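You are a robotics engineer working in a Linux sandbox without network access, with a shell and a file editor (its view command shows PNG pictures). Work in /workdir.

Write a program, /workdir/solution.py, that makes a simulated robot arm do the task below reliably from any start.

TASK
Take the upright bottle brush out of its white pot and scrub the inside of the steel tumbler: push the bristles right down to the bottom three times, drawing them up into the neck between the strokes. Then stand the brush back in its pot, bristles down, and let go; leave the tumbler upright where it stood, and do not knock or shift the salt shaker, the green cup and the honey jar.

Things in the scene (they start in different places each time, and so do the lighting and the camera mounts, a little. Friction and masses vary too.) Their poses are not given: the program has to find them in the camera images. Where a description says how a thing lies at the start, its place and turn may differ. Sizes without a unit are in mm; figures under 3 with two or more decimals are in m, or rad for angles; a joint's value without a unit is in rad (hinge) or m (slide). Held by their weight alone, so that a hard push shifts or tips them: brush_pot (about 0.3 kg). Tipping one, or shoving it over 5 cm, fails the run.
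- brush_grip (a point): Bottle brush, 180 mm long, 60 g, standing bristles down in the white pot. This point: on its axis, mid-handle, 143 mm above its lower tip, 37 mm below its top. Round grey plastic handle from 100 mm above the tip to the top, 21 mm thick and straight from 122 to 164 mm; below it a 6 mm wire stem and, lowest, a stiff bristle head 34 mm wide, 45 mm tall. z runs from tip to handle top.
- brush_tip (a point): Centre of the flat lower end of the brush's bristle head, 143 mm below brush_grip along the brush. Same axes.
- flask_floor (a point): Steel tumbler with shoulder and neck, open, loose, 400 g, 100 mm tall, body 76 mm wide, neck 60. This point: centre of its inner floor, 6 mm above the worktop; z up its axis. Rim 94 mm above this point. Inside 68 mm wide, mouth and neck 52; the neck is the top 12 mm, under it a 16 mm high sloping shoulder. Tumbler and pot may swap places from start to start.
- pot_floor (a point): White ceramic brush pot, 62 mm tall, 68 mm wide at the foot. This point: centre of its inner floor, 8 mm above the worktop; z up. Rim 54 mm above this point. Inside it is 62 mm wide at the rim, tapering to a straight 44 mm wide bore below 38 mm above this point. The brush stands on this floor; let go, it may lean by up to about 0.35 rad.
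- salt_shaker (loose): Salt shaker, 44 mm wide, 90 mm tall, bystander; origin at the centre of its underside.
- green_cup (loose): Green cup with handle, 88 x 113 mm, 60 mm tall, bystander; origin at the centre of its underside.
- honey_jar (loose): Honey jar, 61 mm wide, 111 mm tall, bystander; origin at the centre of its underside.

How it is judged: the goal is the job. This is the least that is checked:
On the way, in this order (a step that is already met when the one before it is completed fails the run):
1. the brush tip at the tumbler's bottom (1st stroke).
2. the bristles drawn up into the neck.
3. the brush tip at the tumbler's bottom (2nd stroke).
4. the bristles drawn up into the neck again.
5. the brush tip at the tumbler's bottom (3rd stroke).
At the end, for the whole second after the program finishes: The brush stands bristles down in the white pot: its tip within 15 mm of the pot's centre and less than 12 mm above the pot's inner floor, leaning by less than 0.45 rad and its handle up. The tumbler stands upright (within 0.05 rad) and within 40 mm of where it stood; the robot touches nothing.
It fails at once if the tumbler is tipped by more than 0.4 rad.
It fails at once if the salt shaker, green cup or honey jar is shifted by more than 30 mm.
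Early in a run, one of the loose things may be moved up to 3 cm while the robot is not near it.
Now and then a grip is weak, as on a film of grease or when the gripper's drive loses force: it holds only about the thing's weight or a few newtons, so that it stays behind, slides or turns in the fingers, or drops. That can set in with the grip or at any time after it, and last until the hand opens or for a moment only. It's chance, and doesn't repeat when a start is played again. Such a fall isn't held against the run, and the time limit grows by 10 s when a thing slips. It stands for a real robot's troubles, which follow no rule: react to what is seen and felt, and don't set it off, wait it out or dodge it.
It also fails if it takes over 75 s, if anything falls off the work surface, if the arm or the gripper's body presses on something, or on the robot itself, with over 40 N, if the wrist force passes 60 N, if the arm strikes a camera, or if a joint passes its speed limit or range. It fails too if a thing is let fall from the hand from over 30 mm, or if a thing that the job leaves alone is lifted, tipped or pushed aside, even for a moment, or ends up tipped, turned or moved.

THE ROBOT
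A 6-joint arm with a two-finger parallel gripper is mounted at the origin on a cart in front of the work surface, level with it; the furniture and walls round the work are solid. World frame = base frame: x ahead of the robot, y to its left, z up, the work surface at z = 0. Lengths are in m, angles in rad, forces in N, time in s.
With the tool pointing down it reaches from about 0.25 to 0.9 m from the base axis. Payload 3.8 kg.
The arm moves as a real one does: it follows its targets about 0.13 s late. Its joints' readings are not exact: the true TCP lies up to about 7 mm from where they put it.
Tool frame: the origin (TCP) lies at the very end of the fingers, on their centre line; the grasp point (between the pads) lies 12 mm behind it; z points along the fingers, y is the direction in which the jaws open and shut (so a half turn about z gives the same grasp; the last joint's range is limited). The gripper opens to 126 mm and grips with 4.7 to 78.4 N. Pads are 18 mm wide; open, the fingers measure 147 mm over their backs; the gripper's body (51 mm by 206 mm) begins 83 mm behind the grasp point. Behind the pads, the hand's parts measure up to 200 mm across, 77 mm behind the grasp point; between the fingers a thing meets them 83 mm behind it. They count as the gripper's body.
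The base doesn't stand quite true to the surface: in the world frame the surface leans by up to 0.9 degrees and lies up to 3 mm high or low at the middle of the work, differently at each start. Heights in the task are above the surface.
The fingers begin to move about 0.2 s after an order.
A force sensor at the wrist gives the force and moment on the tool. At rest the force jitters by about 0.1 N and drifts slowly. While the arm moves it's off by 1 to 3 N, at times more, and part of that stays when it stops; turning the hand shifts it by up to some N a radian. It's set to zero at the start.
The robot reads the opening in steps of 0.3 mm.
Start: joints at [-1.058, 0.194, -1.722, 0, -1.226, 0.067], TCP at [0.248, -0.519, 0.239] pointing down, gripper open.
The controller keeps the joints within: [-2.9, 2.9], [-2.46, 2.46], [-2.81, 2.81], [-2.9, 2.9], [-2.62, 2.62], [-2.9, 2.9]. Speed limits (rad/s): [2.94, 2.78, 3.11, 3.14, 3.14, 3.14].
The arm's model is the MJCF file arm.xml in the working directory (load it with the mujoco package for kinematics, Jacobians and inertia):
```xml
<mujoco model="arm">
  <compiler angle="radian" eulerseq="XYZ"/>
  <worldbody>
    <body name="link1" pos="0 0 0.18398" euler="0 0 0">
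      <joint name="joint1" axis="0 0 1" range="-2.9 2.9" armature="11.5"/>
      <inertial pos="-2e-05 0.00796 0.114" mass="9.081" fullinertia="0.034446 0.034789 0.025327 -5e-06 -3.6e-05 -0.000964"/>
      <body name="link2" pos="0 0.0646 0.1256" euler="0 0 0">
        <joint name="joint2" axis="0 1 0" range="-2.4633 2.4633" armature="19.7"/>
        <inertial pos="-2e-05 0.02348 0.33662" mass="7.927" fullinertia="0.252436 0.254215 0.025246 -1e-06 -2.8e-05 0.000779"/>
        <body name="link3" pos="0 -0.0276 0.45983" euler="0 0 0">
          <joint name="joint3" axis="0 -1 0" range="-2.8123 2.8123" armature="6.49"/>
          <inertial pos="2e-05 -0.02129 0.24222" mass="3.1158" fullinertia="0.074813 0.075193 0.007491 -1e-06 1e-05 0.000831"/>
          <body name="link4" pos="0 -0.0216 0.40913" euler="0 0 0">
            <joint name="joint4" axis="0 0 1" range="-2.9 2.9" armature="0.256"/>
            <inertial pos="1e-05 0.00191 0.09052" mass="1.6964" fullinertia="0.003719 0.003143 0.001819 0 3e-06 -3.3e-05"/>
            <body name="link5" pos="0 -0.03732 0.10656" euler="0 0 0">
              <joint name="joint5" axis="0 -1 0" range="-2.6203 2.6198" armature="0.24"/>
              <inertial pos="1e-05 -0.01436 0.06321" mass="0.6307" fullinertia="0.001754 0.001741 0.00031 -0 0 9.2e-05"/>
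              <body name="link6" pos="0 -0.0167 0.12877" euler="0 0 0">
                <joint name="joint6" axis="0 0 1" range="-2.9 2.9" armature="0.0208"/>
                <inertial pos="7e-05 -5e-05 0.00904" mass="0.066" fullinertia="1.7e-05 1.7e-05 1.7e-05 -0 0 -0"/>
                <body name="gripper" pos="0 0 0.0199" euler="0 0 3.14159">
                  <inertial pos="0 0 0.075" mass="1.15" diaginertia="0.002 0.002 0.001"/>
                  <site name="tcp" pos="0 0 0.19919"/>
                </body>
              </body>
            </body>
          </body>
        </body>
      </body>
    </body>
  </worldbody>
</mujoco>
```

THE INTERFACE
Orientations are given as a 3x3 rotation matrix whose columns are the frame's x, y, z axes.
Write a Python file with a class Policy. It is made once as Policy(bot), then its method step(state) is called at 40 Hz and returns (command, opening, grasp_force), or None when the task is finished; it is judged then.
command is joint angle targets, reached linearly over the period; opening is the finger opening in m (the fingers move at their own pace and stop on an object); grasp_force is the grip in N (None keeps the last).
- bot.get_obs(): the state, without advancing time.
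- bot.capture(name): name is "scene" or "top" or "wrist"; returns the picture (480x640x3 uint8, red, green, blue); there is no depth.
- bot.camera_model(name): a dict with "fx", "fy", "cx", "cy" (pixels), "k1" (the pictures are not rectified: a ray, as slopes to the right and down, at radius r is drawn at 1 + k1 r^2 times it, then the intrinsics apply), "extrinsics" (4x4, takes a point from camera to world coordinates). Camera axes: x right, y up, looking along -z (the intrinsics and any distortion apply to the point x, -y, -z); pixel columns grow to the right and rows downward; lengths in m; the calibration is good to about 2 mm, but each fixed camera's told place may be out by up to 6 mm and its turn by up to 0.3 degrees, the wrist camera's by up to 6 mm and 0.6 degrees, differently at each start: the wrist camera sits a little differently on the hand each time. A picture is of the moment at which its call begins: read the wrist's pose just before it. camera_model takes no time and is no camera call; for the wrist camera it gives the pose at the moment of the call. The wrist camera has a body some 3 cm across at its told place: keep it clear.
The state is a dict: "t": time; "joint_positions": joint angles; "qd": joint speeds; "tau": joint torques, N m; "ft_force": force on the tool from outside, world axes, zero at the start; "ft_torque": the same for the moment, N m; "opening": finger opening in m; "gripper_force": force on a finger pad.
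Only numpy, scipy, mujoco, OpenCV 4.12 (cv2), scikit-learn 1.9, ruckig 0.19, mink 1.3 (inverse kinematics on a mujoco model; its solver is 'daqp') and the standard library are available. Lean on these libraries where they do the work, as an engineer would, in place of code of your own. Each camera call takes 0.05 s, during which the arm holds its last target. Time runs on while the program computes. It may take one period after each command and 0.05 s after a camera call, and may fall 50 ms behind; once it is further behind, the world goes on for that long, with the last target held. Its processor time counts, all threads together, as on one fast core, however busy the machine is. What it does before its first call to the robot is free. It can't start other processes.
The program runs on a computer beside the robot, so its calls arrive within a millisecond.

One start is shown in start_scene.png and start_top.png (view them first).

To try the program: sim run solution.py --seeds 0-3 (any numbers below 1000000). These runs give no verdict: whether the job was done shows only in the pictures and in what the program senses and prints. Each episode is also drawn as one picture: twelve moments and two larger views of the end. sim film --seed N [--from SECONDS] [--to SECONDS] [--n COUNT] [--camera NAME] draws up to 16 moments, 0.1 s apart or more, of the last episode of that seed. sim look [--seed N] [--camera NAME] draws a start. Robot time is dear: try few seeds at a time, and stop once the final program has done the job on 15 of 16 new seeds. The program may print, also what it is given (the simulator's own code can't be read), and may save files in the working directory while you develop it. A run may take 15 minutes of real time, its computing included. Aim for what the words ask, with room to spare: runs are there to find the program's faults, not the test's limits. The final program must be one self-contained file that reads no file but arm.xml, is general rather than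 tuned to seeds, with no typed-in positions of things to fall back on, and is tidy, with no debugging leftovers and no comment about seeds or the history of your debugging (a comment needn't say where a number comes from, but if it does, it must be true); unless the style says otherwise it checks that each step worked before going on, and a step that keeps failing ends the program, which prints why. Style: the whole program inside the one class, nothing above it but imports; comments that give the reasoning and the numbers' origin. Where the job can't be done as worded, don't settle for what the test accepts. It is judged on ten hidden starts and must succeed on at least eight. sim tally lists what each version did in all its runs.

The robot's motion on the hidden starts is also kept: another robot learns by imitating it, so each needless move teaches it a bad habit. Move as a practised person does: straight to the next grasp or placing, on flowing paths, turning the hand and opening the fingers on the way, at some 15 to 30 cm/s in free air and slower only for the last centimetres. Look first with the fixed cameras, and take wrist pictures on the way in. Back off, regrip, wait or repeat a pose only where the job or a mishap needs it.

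View /workdir/start_scene.png

View /workdir/start_top.png

```bash
cd /workdir; ls -la; sim --help; sim run --help; sim look --help; sim film --help; nproc; python -V
```

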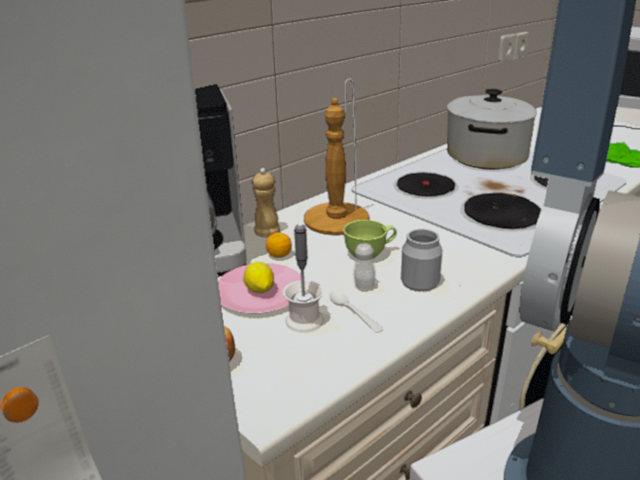

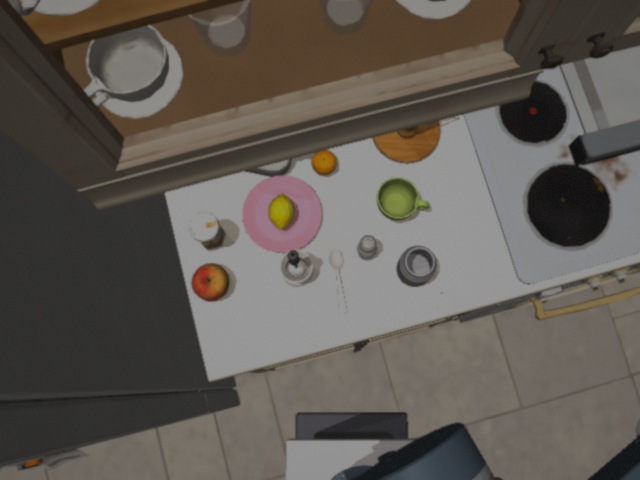

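```text
total 800
drwxr-xr-x  3 agent agent   4096 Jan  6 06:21 .
drwxr-xr-x 23 root  root    4096 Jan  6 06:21 ..
-rw-r--r--  1 agent agent   2088 Jan  1  1970 arm.xml
drwxr-xr-x  2 agent agent   4096 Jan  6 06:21 pics
-rw-r--r--  1 agent agent 425675 Jan  1  1970 start_scene.png
-rw-r--r--  1 agent agent 376434 Jan  1  1970 start_top.png
usage: sim [-h] {run,look,film,tally} ...

positional arguments:
  {run,look,film,tally}

options:
  -h, --help            show this help message and exit
usage: sim run [-h] [--seeds SEEDS] [--film] program

positional arguments:
  program

options:
  -h, --help     show this help message and exit
  --seeds SEEDS
  --film
usage: sim look [-h] [--seed SEED] [--camera CAMERA]

options:
  -h, --help       show this help message and exit
  --seed SEED
  --camera CAMERA
usage: sim film [-h] [--seed SEED] [--from START] [--to STOP] [--n N]
                [--camera CAMERA]

options:
  -h, --help       show this help message and exit
  --seed SEED
  --from START
  --to STOP
  --n N
  --camera CAMERA
4
Python 3.13.15
```

```bash
cd /workdir; for s in 0 1 2; do sim look --seed $s; done; sim look --seed 0 --camera wrist; ls pics; python -c "import cv2,mujoco,mink,ruckig,scipy;print(mujoco.__version__)"; python -c "import matplotlib"
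```

```text
picture: /workdir/pics/look_1.png
picture: /workdir/pics/look_2.png
picture: /workdir/pics/look_3.png
picture: /workdir/pics/look_4.png
look_1.png
look_2.png
look_3.png
look_4.png
3.10.0
Traceback (most recent call last):
  File "<string>", line 1, in <module>
    import matplotlib
ModuleNotFoundError: No module named 'matplotlib'
```

View /workdir/pics/look_1.png

View /workdir/pics/look_2.png

View /workdir/pics/look_4.png

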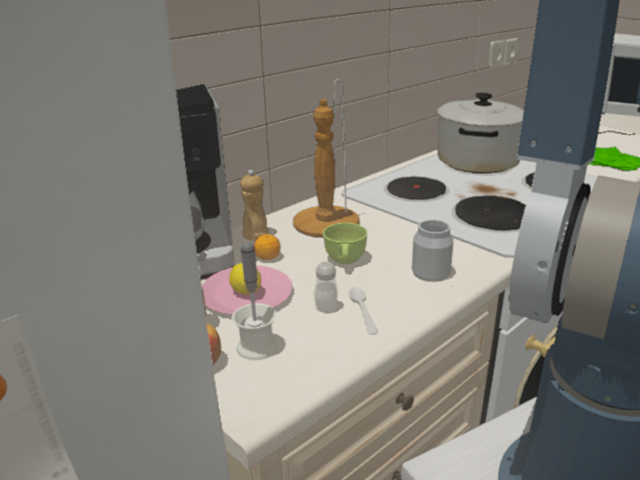

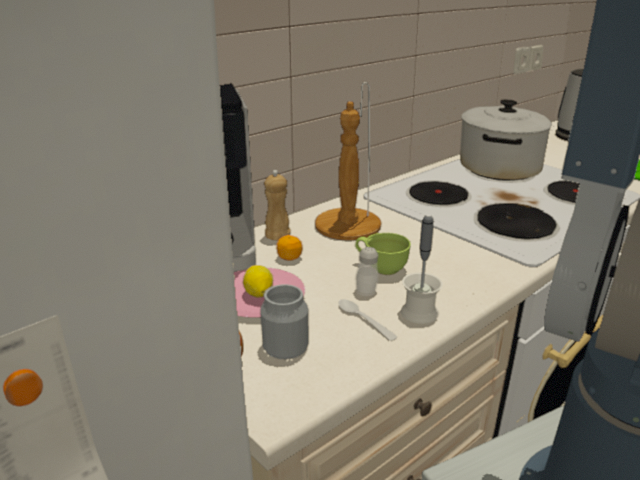

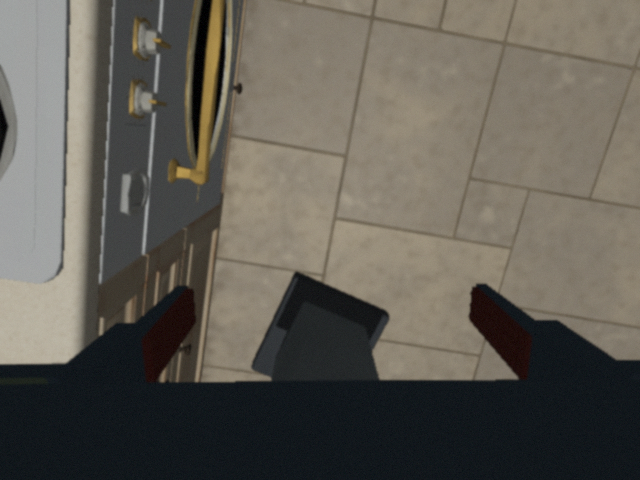

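```bash
cd /workdir; mkdir -p data; cat > probe.py <<'E'
import numpy as np, pickle, glob
class Policy:
    def __init__(s,bot):
        s.bot=bot
    def step(s,st):
        d={'st':st}
        for n in ('scene','top','wrist'):
            d[n]=(s.bot.camera_model(n),s.bot.capture(n))
        k=len(glob.glob('/workdir/data/p*.pkl'))
        import os,time
        pickle.dump(d,open('/workdir/data/p%d.pkl'%time.time_ns(),'wb'))
        np.set_printoptions(precision=4,suppress=True)
        print(st,[d[n][0] for n in ('scene','top','wrist')])
        return None
E
time sim run probe.py --seeds 0-1; ls data pics
```

```text
seed 0: ran (1.45 s)
  peaks (forces smoothed over 0.04 s; joint_speed as a share of its limit): {'wrist_N': 0.07, 'joint_speed': 0.0}
  printed:
    {'t': 0.0, 'joint_positions': array([-1.0578,  0.1942, -1.7233,  0.0001, -1.2257,  0.0672]), 'qd': array([ 0.0016, -0.0006,  0.0075, -0.0018, -0.0026, -0.0001]), 'tau': array([ -0.1796, -51.1269,  34.2449,  -0.9017,  -0.0127,   0.0052]), 'ft_force': array([0., 0., 0.]), 'ft_torque': array([-0.0001, -0.0008,  0.0005]), 'gripper_force': 0.0, 'opening': 0.126} [{'fx': 595.9563963699369, 'fy': 595.9563963699369, 'cx': 322.8648571284414, 'cy': 249.5056441972564, 'k1': -0.14766731615073062, 'extrinsics': array([[-0.4845,  0.4004, -0.7778, -0.2668],
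           [-0.8742, -0.255 ,  0.4133,  0.4749],
           [-0.0328,  0.8801,  0.4736,  0.585 ],
           [ 0.    ,  0.    ,  0.    ,  1.    ]])}, {'fx': 680.2657446002293, 'fy': 680.2657446002293, 'cx': 319.6460351381497, 'cy': 248.61389157528257, 'k1': -0.09598318170273369, 'extrinsics': array([[-0.0043,  0.9774, -0.2111,  0.2672],
           [-1.    , -0.0057, -0.0062,  0.0854],
           [-0.0072,  0.2111,  0.9774,  1.3997],
           [ 0.    ,  0.    ,  0.    ,  1.    ]])}, {'fx': 409.834651199693, 'fy': 409.834651199693, 'cx': 319.9286966836001, 'cy': 238.93110120336235, 'k1': 0.01839139958138455, 'extrinsics': array([[-0.9025,  0.4186,  0.1019,  0.2812],
           [-0.4308, -0.8766, -0.2146, -0.5811],
           [-0.0005, -0.2376,  0.9714,  0.4176],
           [ 0.    ,  0.    ,  0.    ,  1.    ]])}]
seed 1: ran (1.45 s)
  peaks (forces smoothed over 0.04 s; joint_speed as a share of its limit): {'wrist_N': 0.03, 'joint_speed': 0.0}
  printed:
    {'t': 0.0, 'joint_positions': array([-1.0578,  0.1942, -1.7238,  0.0001, -1.2257,  0.0672]), 'qd': array([-0.0007,  0.0008, -0.0037,  0.    ,  0.0049,  0.0029]), 'tau': array([  0.3716, -51.256 ,  23.4186,  -0.8569,  -0.0058,   0.0122]), 'ft_force': array([0., 0., 0.]), 'ft_torque': array([0.0092, 0.0062, 0.0035]), 'gripper_force': 0.0, 'opening': 0.126} [{'fx': 595.9563963699369, 'fy': 595.9563963699369, 'cx': 322.8648571284414, 'cy': 249.5056441972564, 'k1': -0.14766731615073062, 'extrinsics': array([[-0.4513,  0.4272, -0.7835, -0.2435],
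           [-0.8924, -0.2149,  0.3969,  0.4987],
           [ 0.0011,  0.8782,  0.4782,  0.5906],
           [ 0.    ,  0.    ,  0.    ,  1.    ]])}, {'fx': 680.2657446002293, 'fy': 680.2657446002293, 'cx': 319.6460351381497, 'cy': 248.61389157528257, 'k1': -0.09598318170273369, 'extrinsics': array([[-0.0189,  0.9843, -0.1752,  0.2839],
           [-0.9998, -0.0179,  0.0075,  0.0876],
           [ 0.0043,  0.1753,  0.9845,  1.3955],
           [ 0.    ,  0.    ,  0.    ,  1.    ]])}, {'fx': 409.834651199693, 'fy': 409.834651199693, 'cx': 319.9286966836001, 'cy': 238.93110120336235, 'k1': 0.01839139958138455, 'extrinsics': array([[-0.9025,  0.4184,  0.1026,  0.2809],
           [-0.4308, -0.8763, -0.2158, -0.5806],
           [-0.0004, -0.2389,  0.971 ,  0.4168],
           [ 0.    ,  0.    ,  0.    ,  1.    ]])}]
2 run
data:
p1799216553571221838.pkl
p1799216553963760159.pkl

pics:
look_1.png
look_2.png
look_3.png
look_4.png

real	0m8.087s
user	0m0.051s
sys	0m0.035s
```

```bash
cd /workdir; sed -i '/print(st/d' probe.py; sim run probe.py --seeds 2-17 | tail -3; cat > util.py <<'E'
import numpy as np, cv2, pickle, glob
np.set_printoptions(precision=4,suppress=True,linewidth=160)
def load(): return [pickle.load(open(f,'rb')) for f in sorted(glob.glob('/workdir/data/p*.pkl'))]
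def proj(c,P):
    E=np.array(c['extrinsics']); p=(np.asarray(P)-E[:3,3])@E[:3,:3]
    x=p[...,0]/-p[...,2]; y=p[...,1]/p[...,2]
    f=1+c['k1']*(x*x+y*y)
    return np.stack([c['cx']+c['fx']*x*f,c['cy']+c['fy']*y*f],-1)
def ortho(c,img,z,x0=.25,x1=.85,y0=-.35,y1=.45,res=.001):
    X,Y=np.meshgrid(np.arange(x1,x0,-res),np.arange(y1,y0,-res),indexing='ij')
    uv=proj(c,np.stack([X,Y,X*0+z],-1)).astype(np.float32)
    return cv2.remap(img,uv[...,0],uv[...,1],cv2.INTER_CUBIC)
def save(n,im): cv2.imwrite('/workdir/pics/'+n+'.png',im[...,::-1])
def grid(ims,n):
    ims=list(ims)
    while len(ims)%n: ims.append(ims[0]*0)
    return np.vstack([np.hstack(ims[i:i+n]) for i in range(0,len(ims),n)])
E
python -c "
from util import *
D=load()
save('a',grid([ortho(*d['top'],0,res=.0016) for d in D[:16]],4))
save('b',grid([d['scene'][1][150:420,150:520] for d in D[:16]],4))
"
```

View /workdir/pics/a.png

View /workdir/pics/b.png

```text
seed 17: ran (1.45 s)
  peaks (forces smoothed over 0.04 s; joint_speed as a share of its limit): {'wrist_N': 0.02, 'joint_speed': 0.0}
16 run
```

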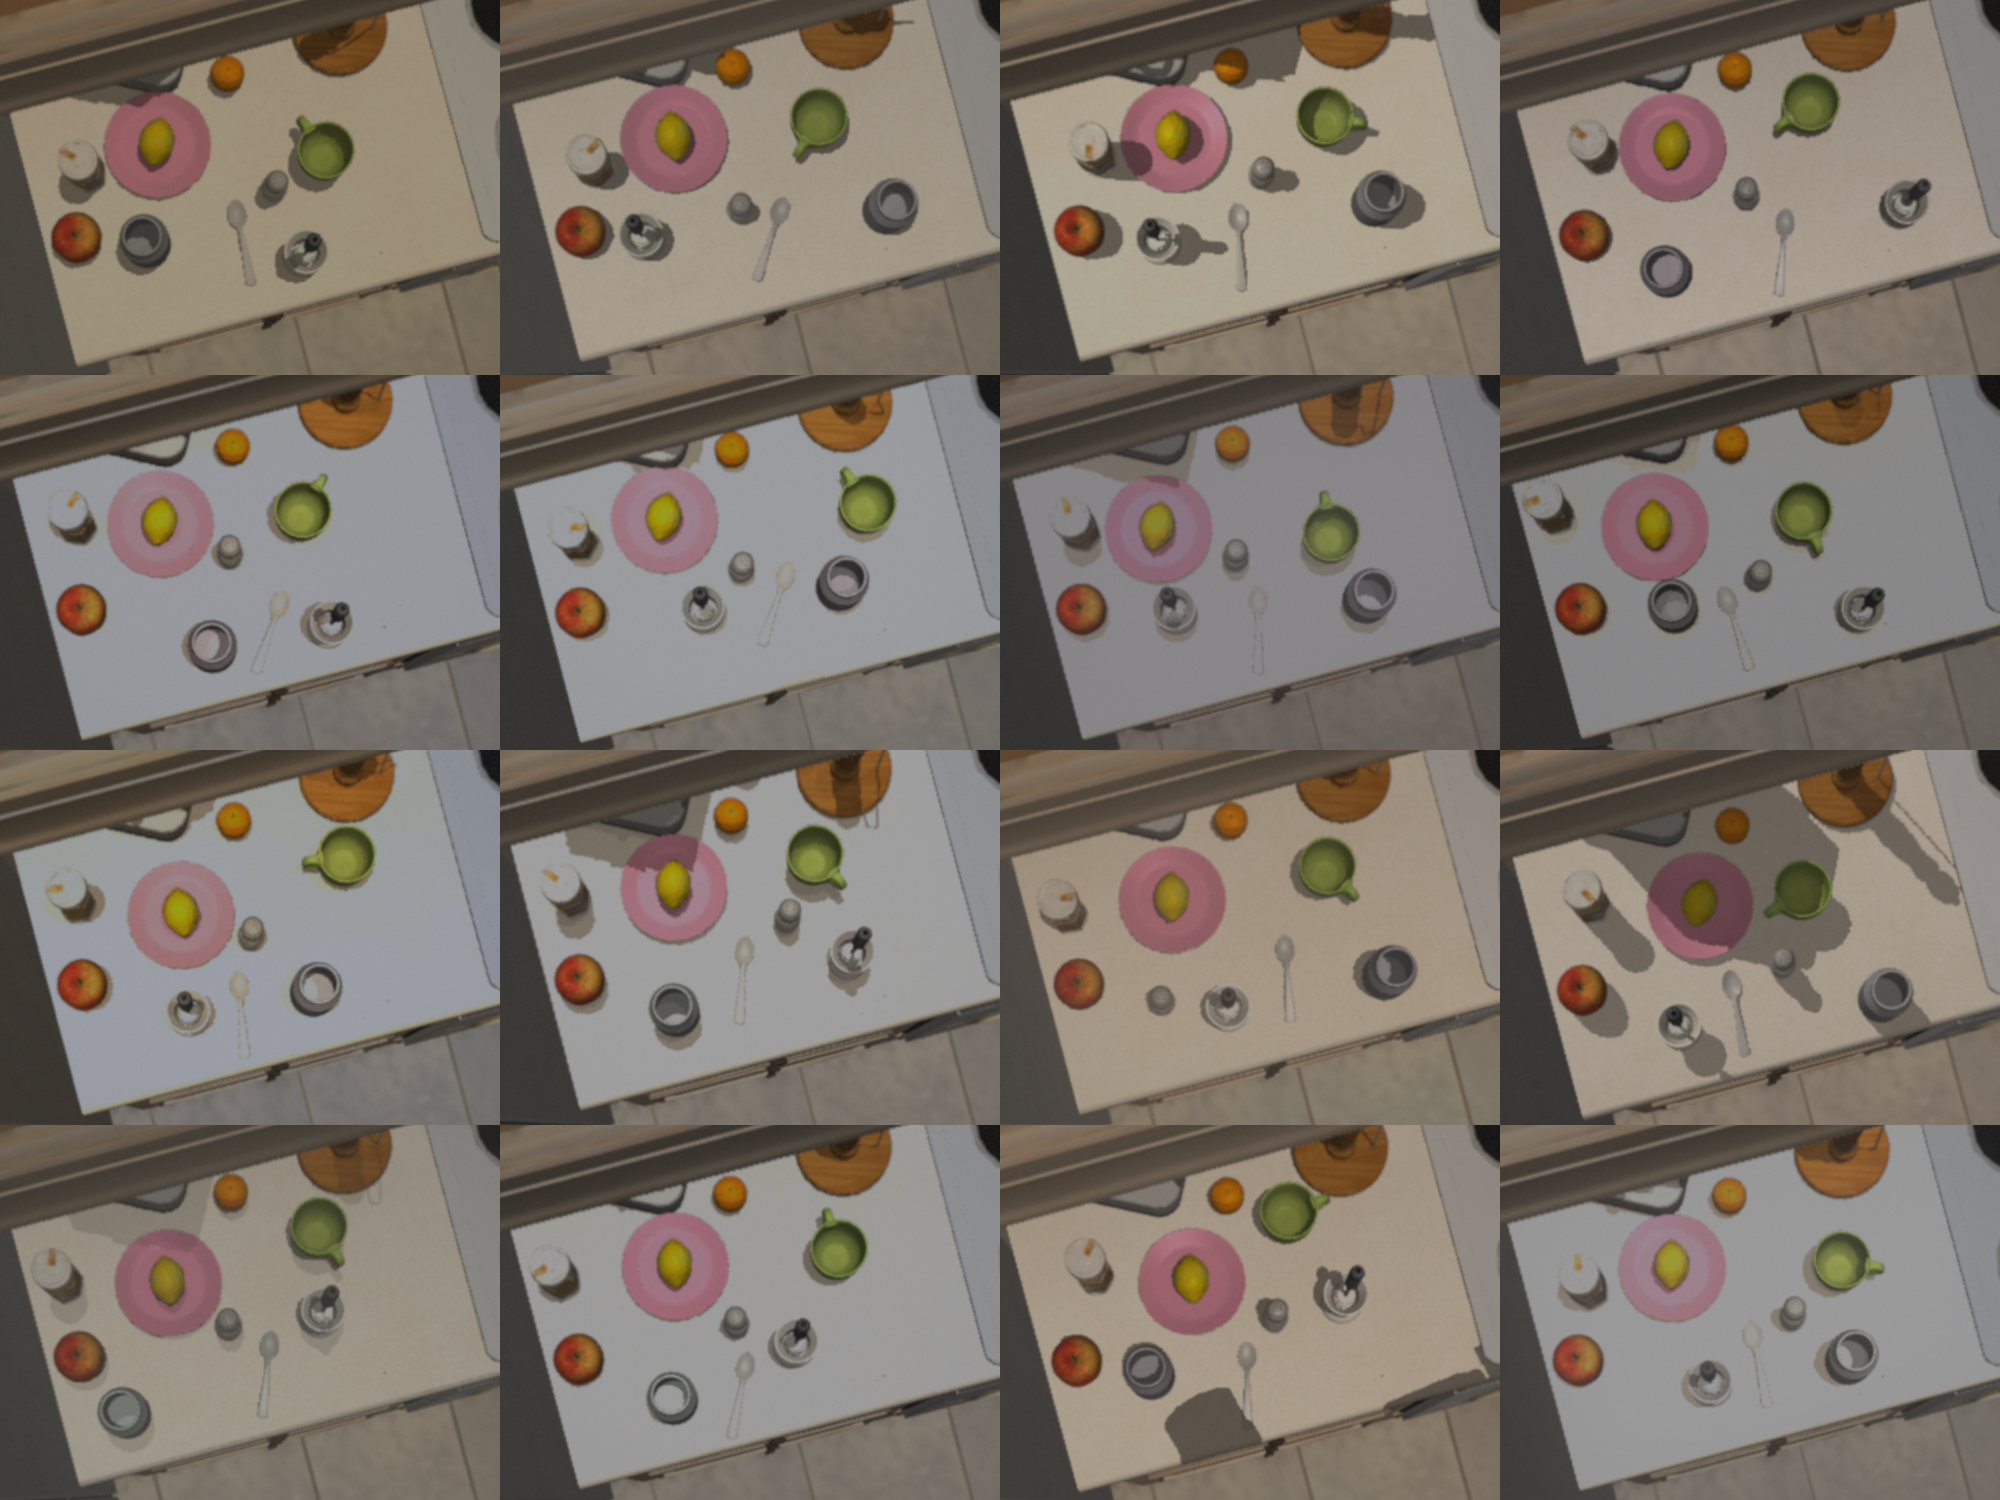

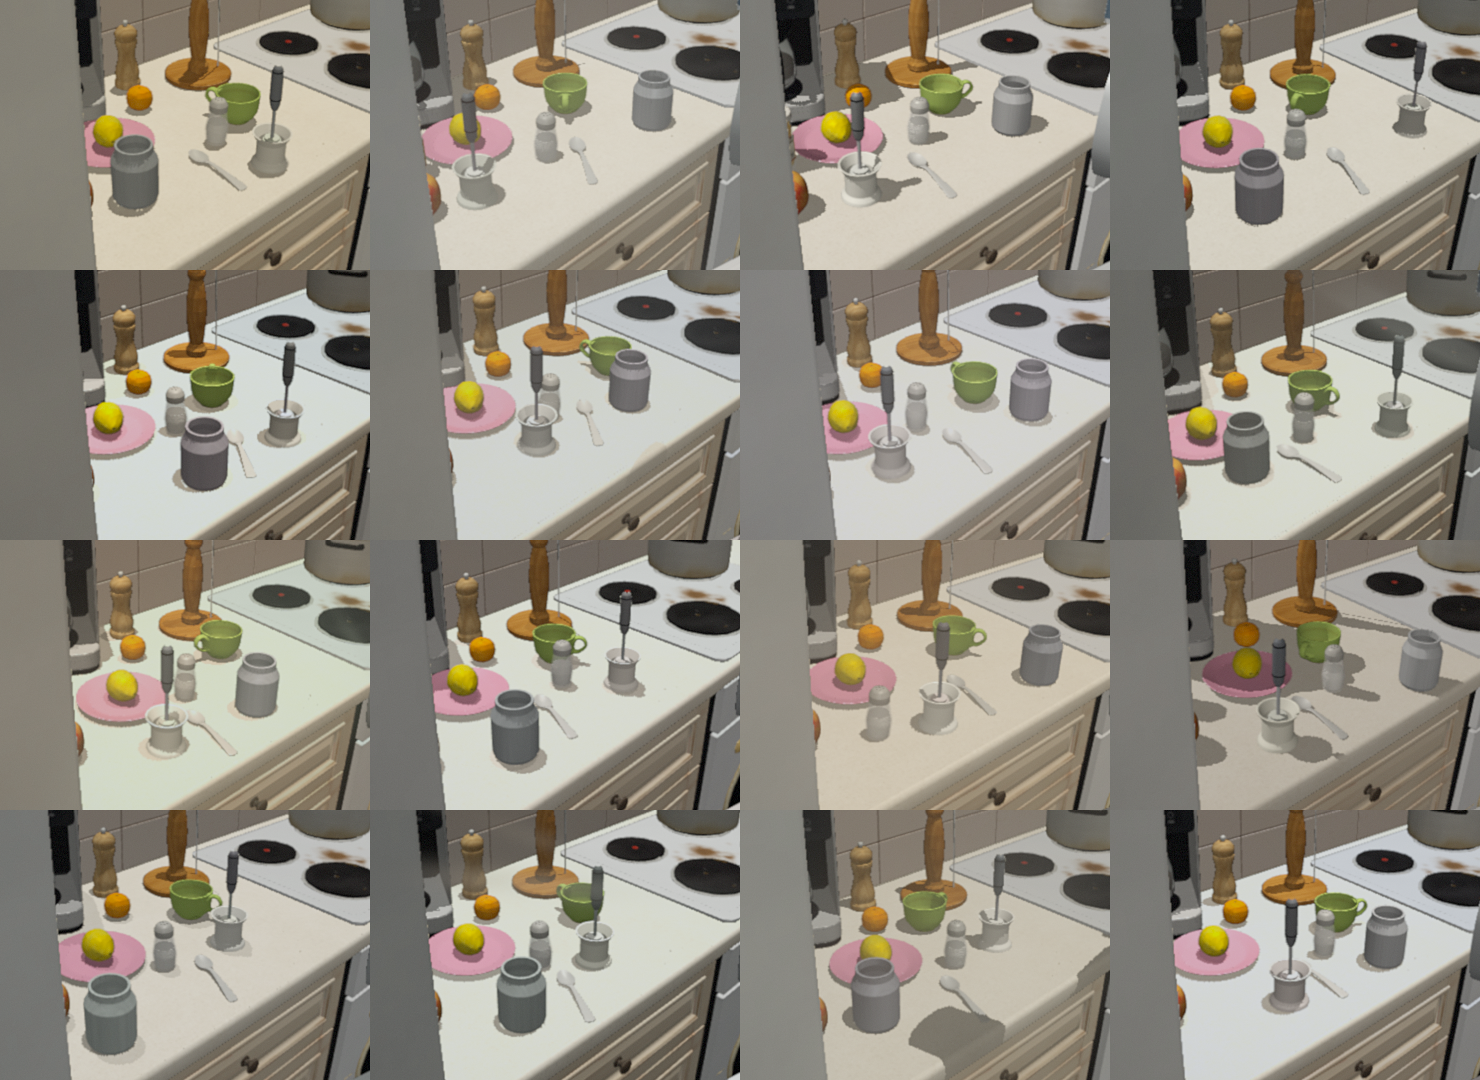

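```bash
cd /workdir; sim film --seed 0 --n 2; sim look --seed 0 --camera foo; python -c "
from util import *
import mujoco
D=load()
m=mujoco.MjModel.from_xml_path('arm.xml');dd=mujoco.MjData(m)
for d in D[:5]:
    dd.qpos[:]=d['st']['joint_positions'];mujoco.mj_kinematics(m,dd)
    T=np.eye(4);T[:3,:3]=dd.site_xmat[0].reshape(3,3);T[:3,3]=dd.site_xpos[0]
    print(np.linalg.inv(T)@d['wrist'][0]['extrinsics'])
print(T)
print(np.array([d['top'][0]['extrinsics'][:3,3] for d in D]))
save('a',cv2.resize(D[2]['scene'][1][190:380,200:480],None,fx=5,fy=5,interpolation=cv2.INTER_CUBIC))
save('b',grid([d['wrist'][1][260:400] for d in D[:12]],2))
"
```

View /workdir/pics/a.png

View /workdir/pics/b.png

```text
picture: /workdir/pics/part_0_0.png
[[-0.0004  0.9715  0.2369  0.0704]
 [ 1.      0.0003  0.0006 -0.0032]
 [ 0.0005  0.2369 -0.9715 -0.1796]
 [ 0.      0.      0.      1.    ]]
[[-0.0004  0.9717  0.236   0.0707]
 [ 1.      0.0003  0.0006 -0.0032]
 [ 0.0005  0.236  -0.9717 -0.18  ]
 [ 0.      0.      0.      1.    ]]
[[-0.0004  0.9718  0.236   0.0707]
 [ 1.      0.0003  0.0006 -0.0032]
 [ 0.0006  0.236  -0.9718 -0.1801]
 [ 0.      0.      0.      1.    ]]
[[-0.0004  0.9718  0.236   0.0707]
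 [ 1.      0.0003  0.0006 -0.0032]
 [ 0.0006  0.236  -0.9718 -0.1801]
 [ 0.      0.      0.      1.    ]]
[[-0.0005  0.9715  0.2369  0.0704]
 [ 1.      0.0003  0.0006 -0.0031]
 [ 0.0005  0.2369 -0.9715 -0.1795]
 [ 0.      0.      0.      1.    ]]
[[ 0.4312 -0.9023 -0.001   0.2476]
 [-0.9023 -0.4312  0.0019 -0.5181]
 [-0.0021  0.0001 -1.      0.2374]
 [ 0.      0.      0.      1.    ]]
[[0.2839 0.0876 1.3955]
 [0.2672 0.0854 1.3997]
 [0.2491 0.0641 1.4199]
 [0.247  0.0724 1.4097]
 [0.2436 0.0665 1.4182]
 [0.281  0.0883 1.3943]
 [0.2662 0.0624 1.4252]
 [0.2581 0.0784 1.3887]
 [0.2494 0.093  1.4121]
 [0.2551 0.0876 1.4184]
 [0.2703 0.073  1.4271]
 [0.236  0.0902 1.3859]
 [0.2791 0.0651 1.4014]
 [0.2338 0.0873 1.4203]
 [0.2333 0.0884 1.3883]
 [0.243  0.0533 1.3861]
 [0.2439 0.0887 1.4246]
 [0.2592 0.0765 1.3882]]
refused: cameras: scene, top, wrist
```

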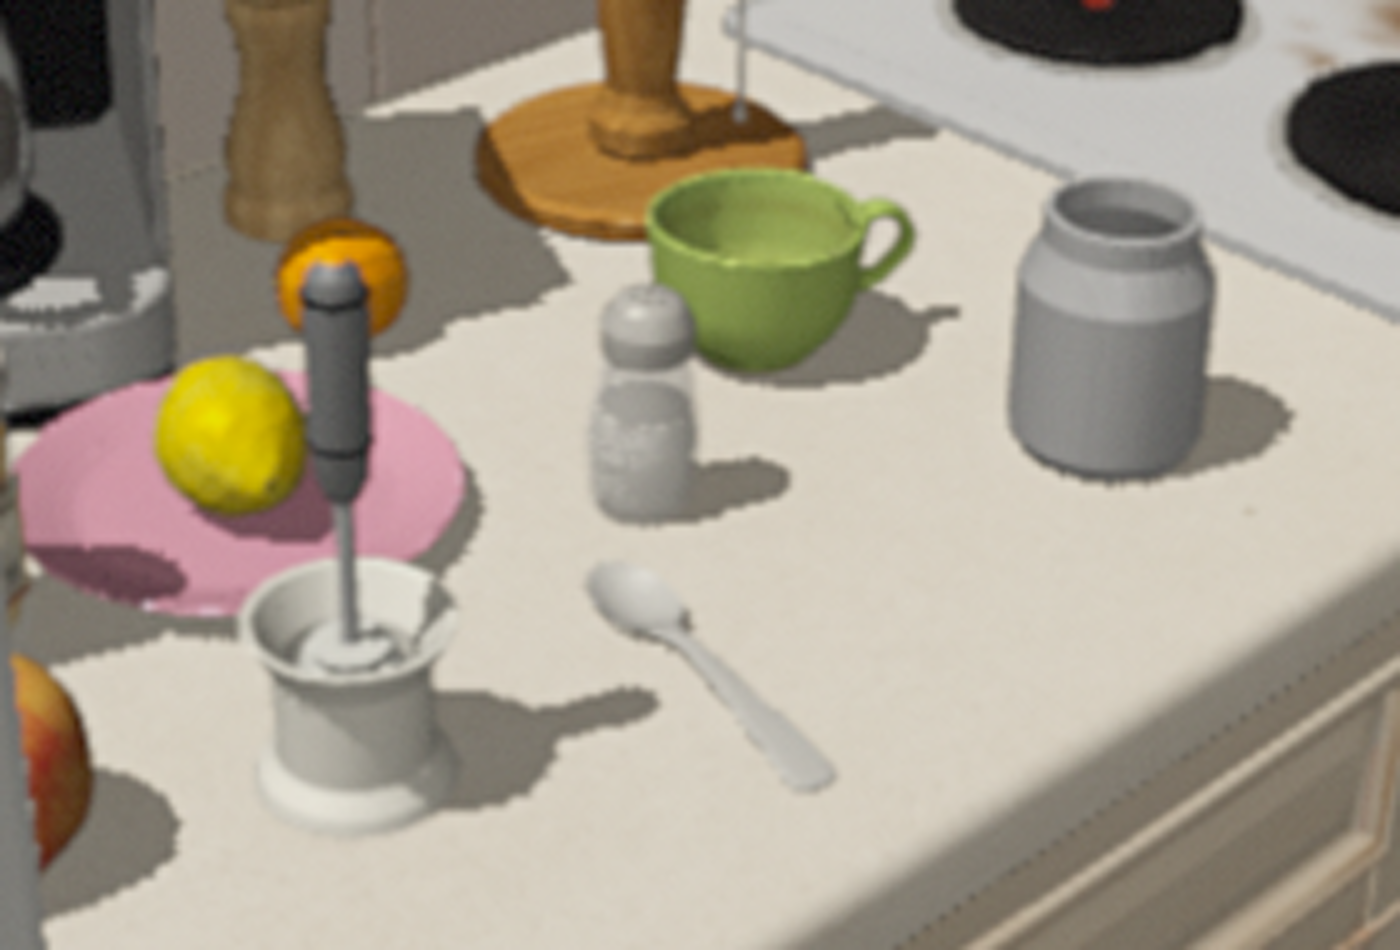

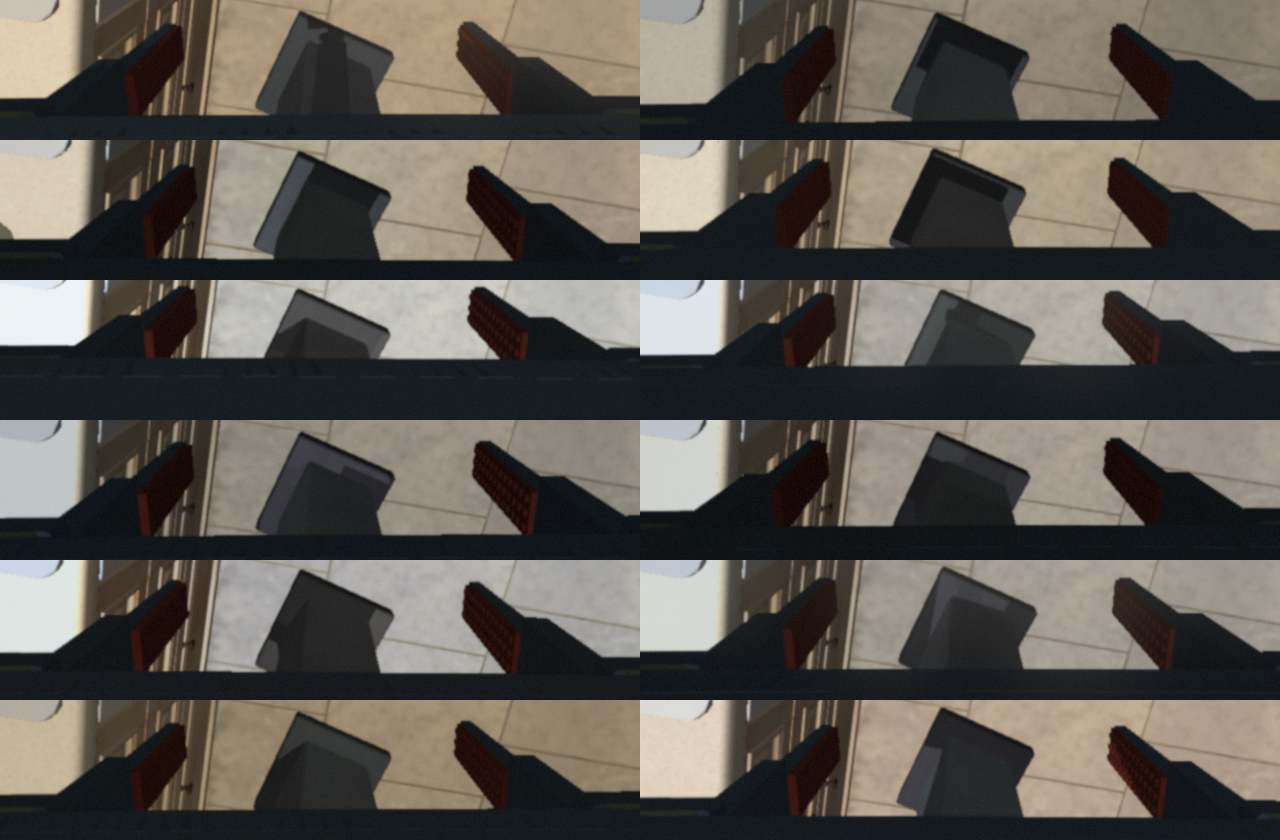

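```bash
cd /workdir; cat > cab.py <<'E'
from util import *
from scipy.optimize import least_squares
from scipy.spatial.transform import Rotation as Rot
D=load()
ref=cv2.imread('start_top.png',0)
pts={'cornerFL':(209,380),'knob':(360,346),'hobred':(533,111),'hobcorner':(520,279),'speck':(441,293),'cabL':(82,191),'cabL2':(97,207),'doorL':(115,169),'doorR':(507,47),'cabR':(540,72),'hood':(577,162),'knob1':(551,57),'fridge':(238,402),'fridgeh':(32,462),'apple':(210,282),'floor':(520,408)}
obs={}
for k,(u,v) in pts.items():
    t=ref[v-14:v+15,u-14:u+15]; o=[]
    for i,d in enumerate(D):
        g=cv2.cvtColor(d['top'][1],cv2.COLOR_RGB2GRAY); g=cv2.copyMakeBorder(g,80,80,80,80,cv2.BORDER_REPLICATE)
        r=cv2.matchTemplate(g[v+80-74:v+80+75,u+80-74:u+80+75],t,cv2.TM_CCOEFF_NORMED)
        r=cv2.resize(r,None,fx=5,fy=5,interpolation=cv2.INTER_CUBIC)
        _,mx,_,l=cv2.minMaxLoc(r)
        if mx>.85:o.append((i,u+(l[0]-2)/5-60,v+(l[1]-2)/5-60))
    if len(o)>6: obs[k]=o
ks=list(obs)
def res(x):
    r=[x[:108].reshape(-1,6)[:,:3].ravel()/.003*.4,x[:108].reshape(-1,6)[:,3:].ravel()/.003*.4]
    cs=[]
    for i,d in enumerate(D):
        c=dict(d['top'][0]);E=c['extrinsics'].copy();E[:3,3]+=x[6*i:6*i+3];E[:3,:3]=Rot.from_rotvec(x[6*i+3:6*i+6]).as_matrix()@E[:3,:3];c['extrinsics']=E;cs.append(c)
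    for j,k in enumerate(ks):
        for i,u,v in obs[k]: r.append(proj(cs[i],x[108+3*j:111+3*j])-(u,v))
    return np.concatenate(r)
x=least_squares(res,np.r_[np.zeros(108),np.tile([.5,0,.2],len(ks))],loss='soft_l1',x_scale='jac',max_nfev=60).x
for j,k in enumerate(ks):print(k,len(obs[k]),x[108+3*j:111+3*j])
E
python cab.py
```

View /workdir/pics/part_0_0.png

```text
cornerFL 18 [0.2654 0.2661 0.3209]
knob 18 [0.3209 0.0228 0.2729]
hobcorner 17 [ 0.4241 -0.2364  0.3287]
speck 18 [ 1.1405 -0.8677 -4.6771]
cabL 17 [0.518  0.4021 0.552 ]
cabL2 15 [0.4996 0.3878 0.5312]
doorL 17 [0.5409 0.3496 0.5734]
doorR 18 [ 0.6693 -0.1533  0.6539]
knob1 18 [ 0.5771 -0.1522  0.8026]
fridge 18 [0.2229 0.2405 0.1722]
fridgeh 15 [0.2208 0.2164 1.0465]
apple 18 [0.4184 0.2621 0.3512]
floor 17 [ 0.2075 -0.2797  0.1232]
```

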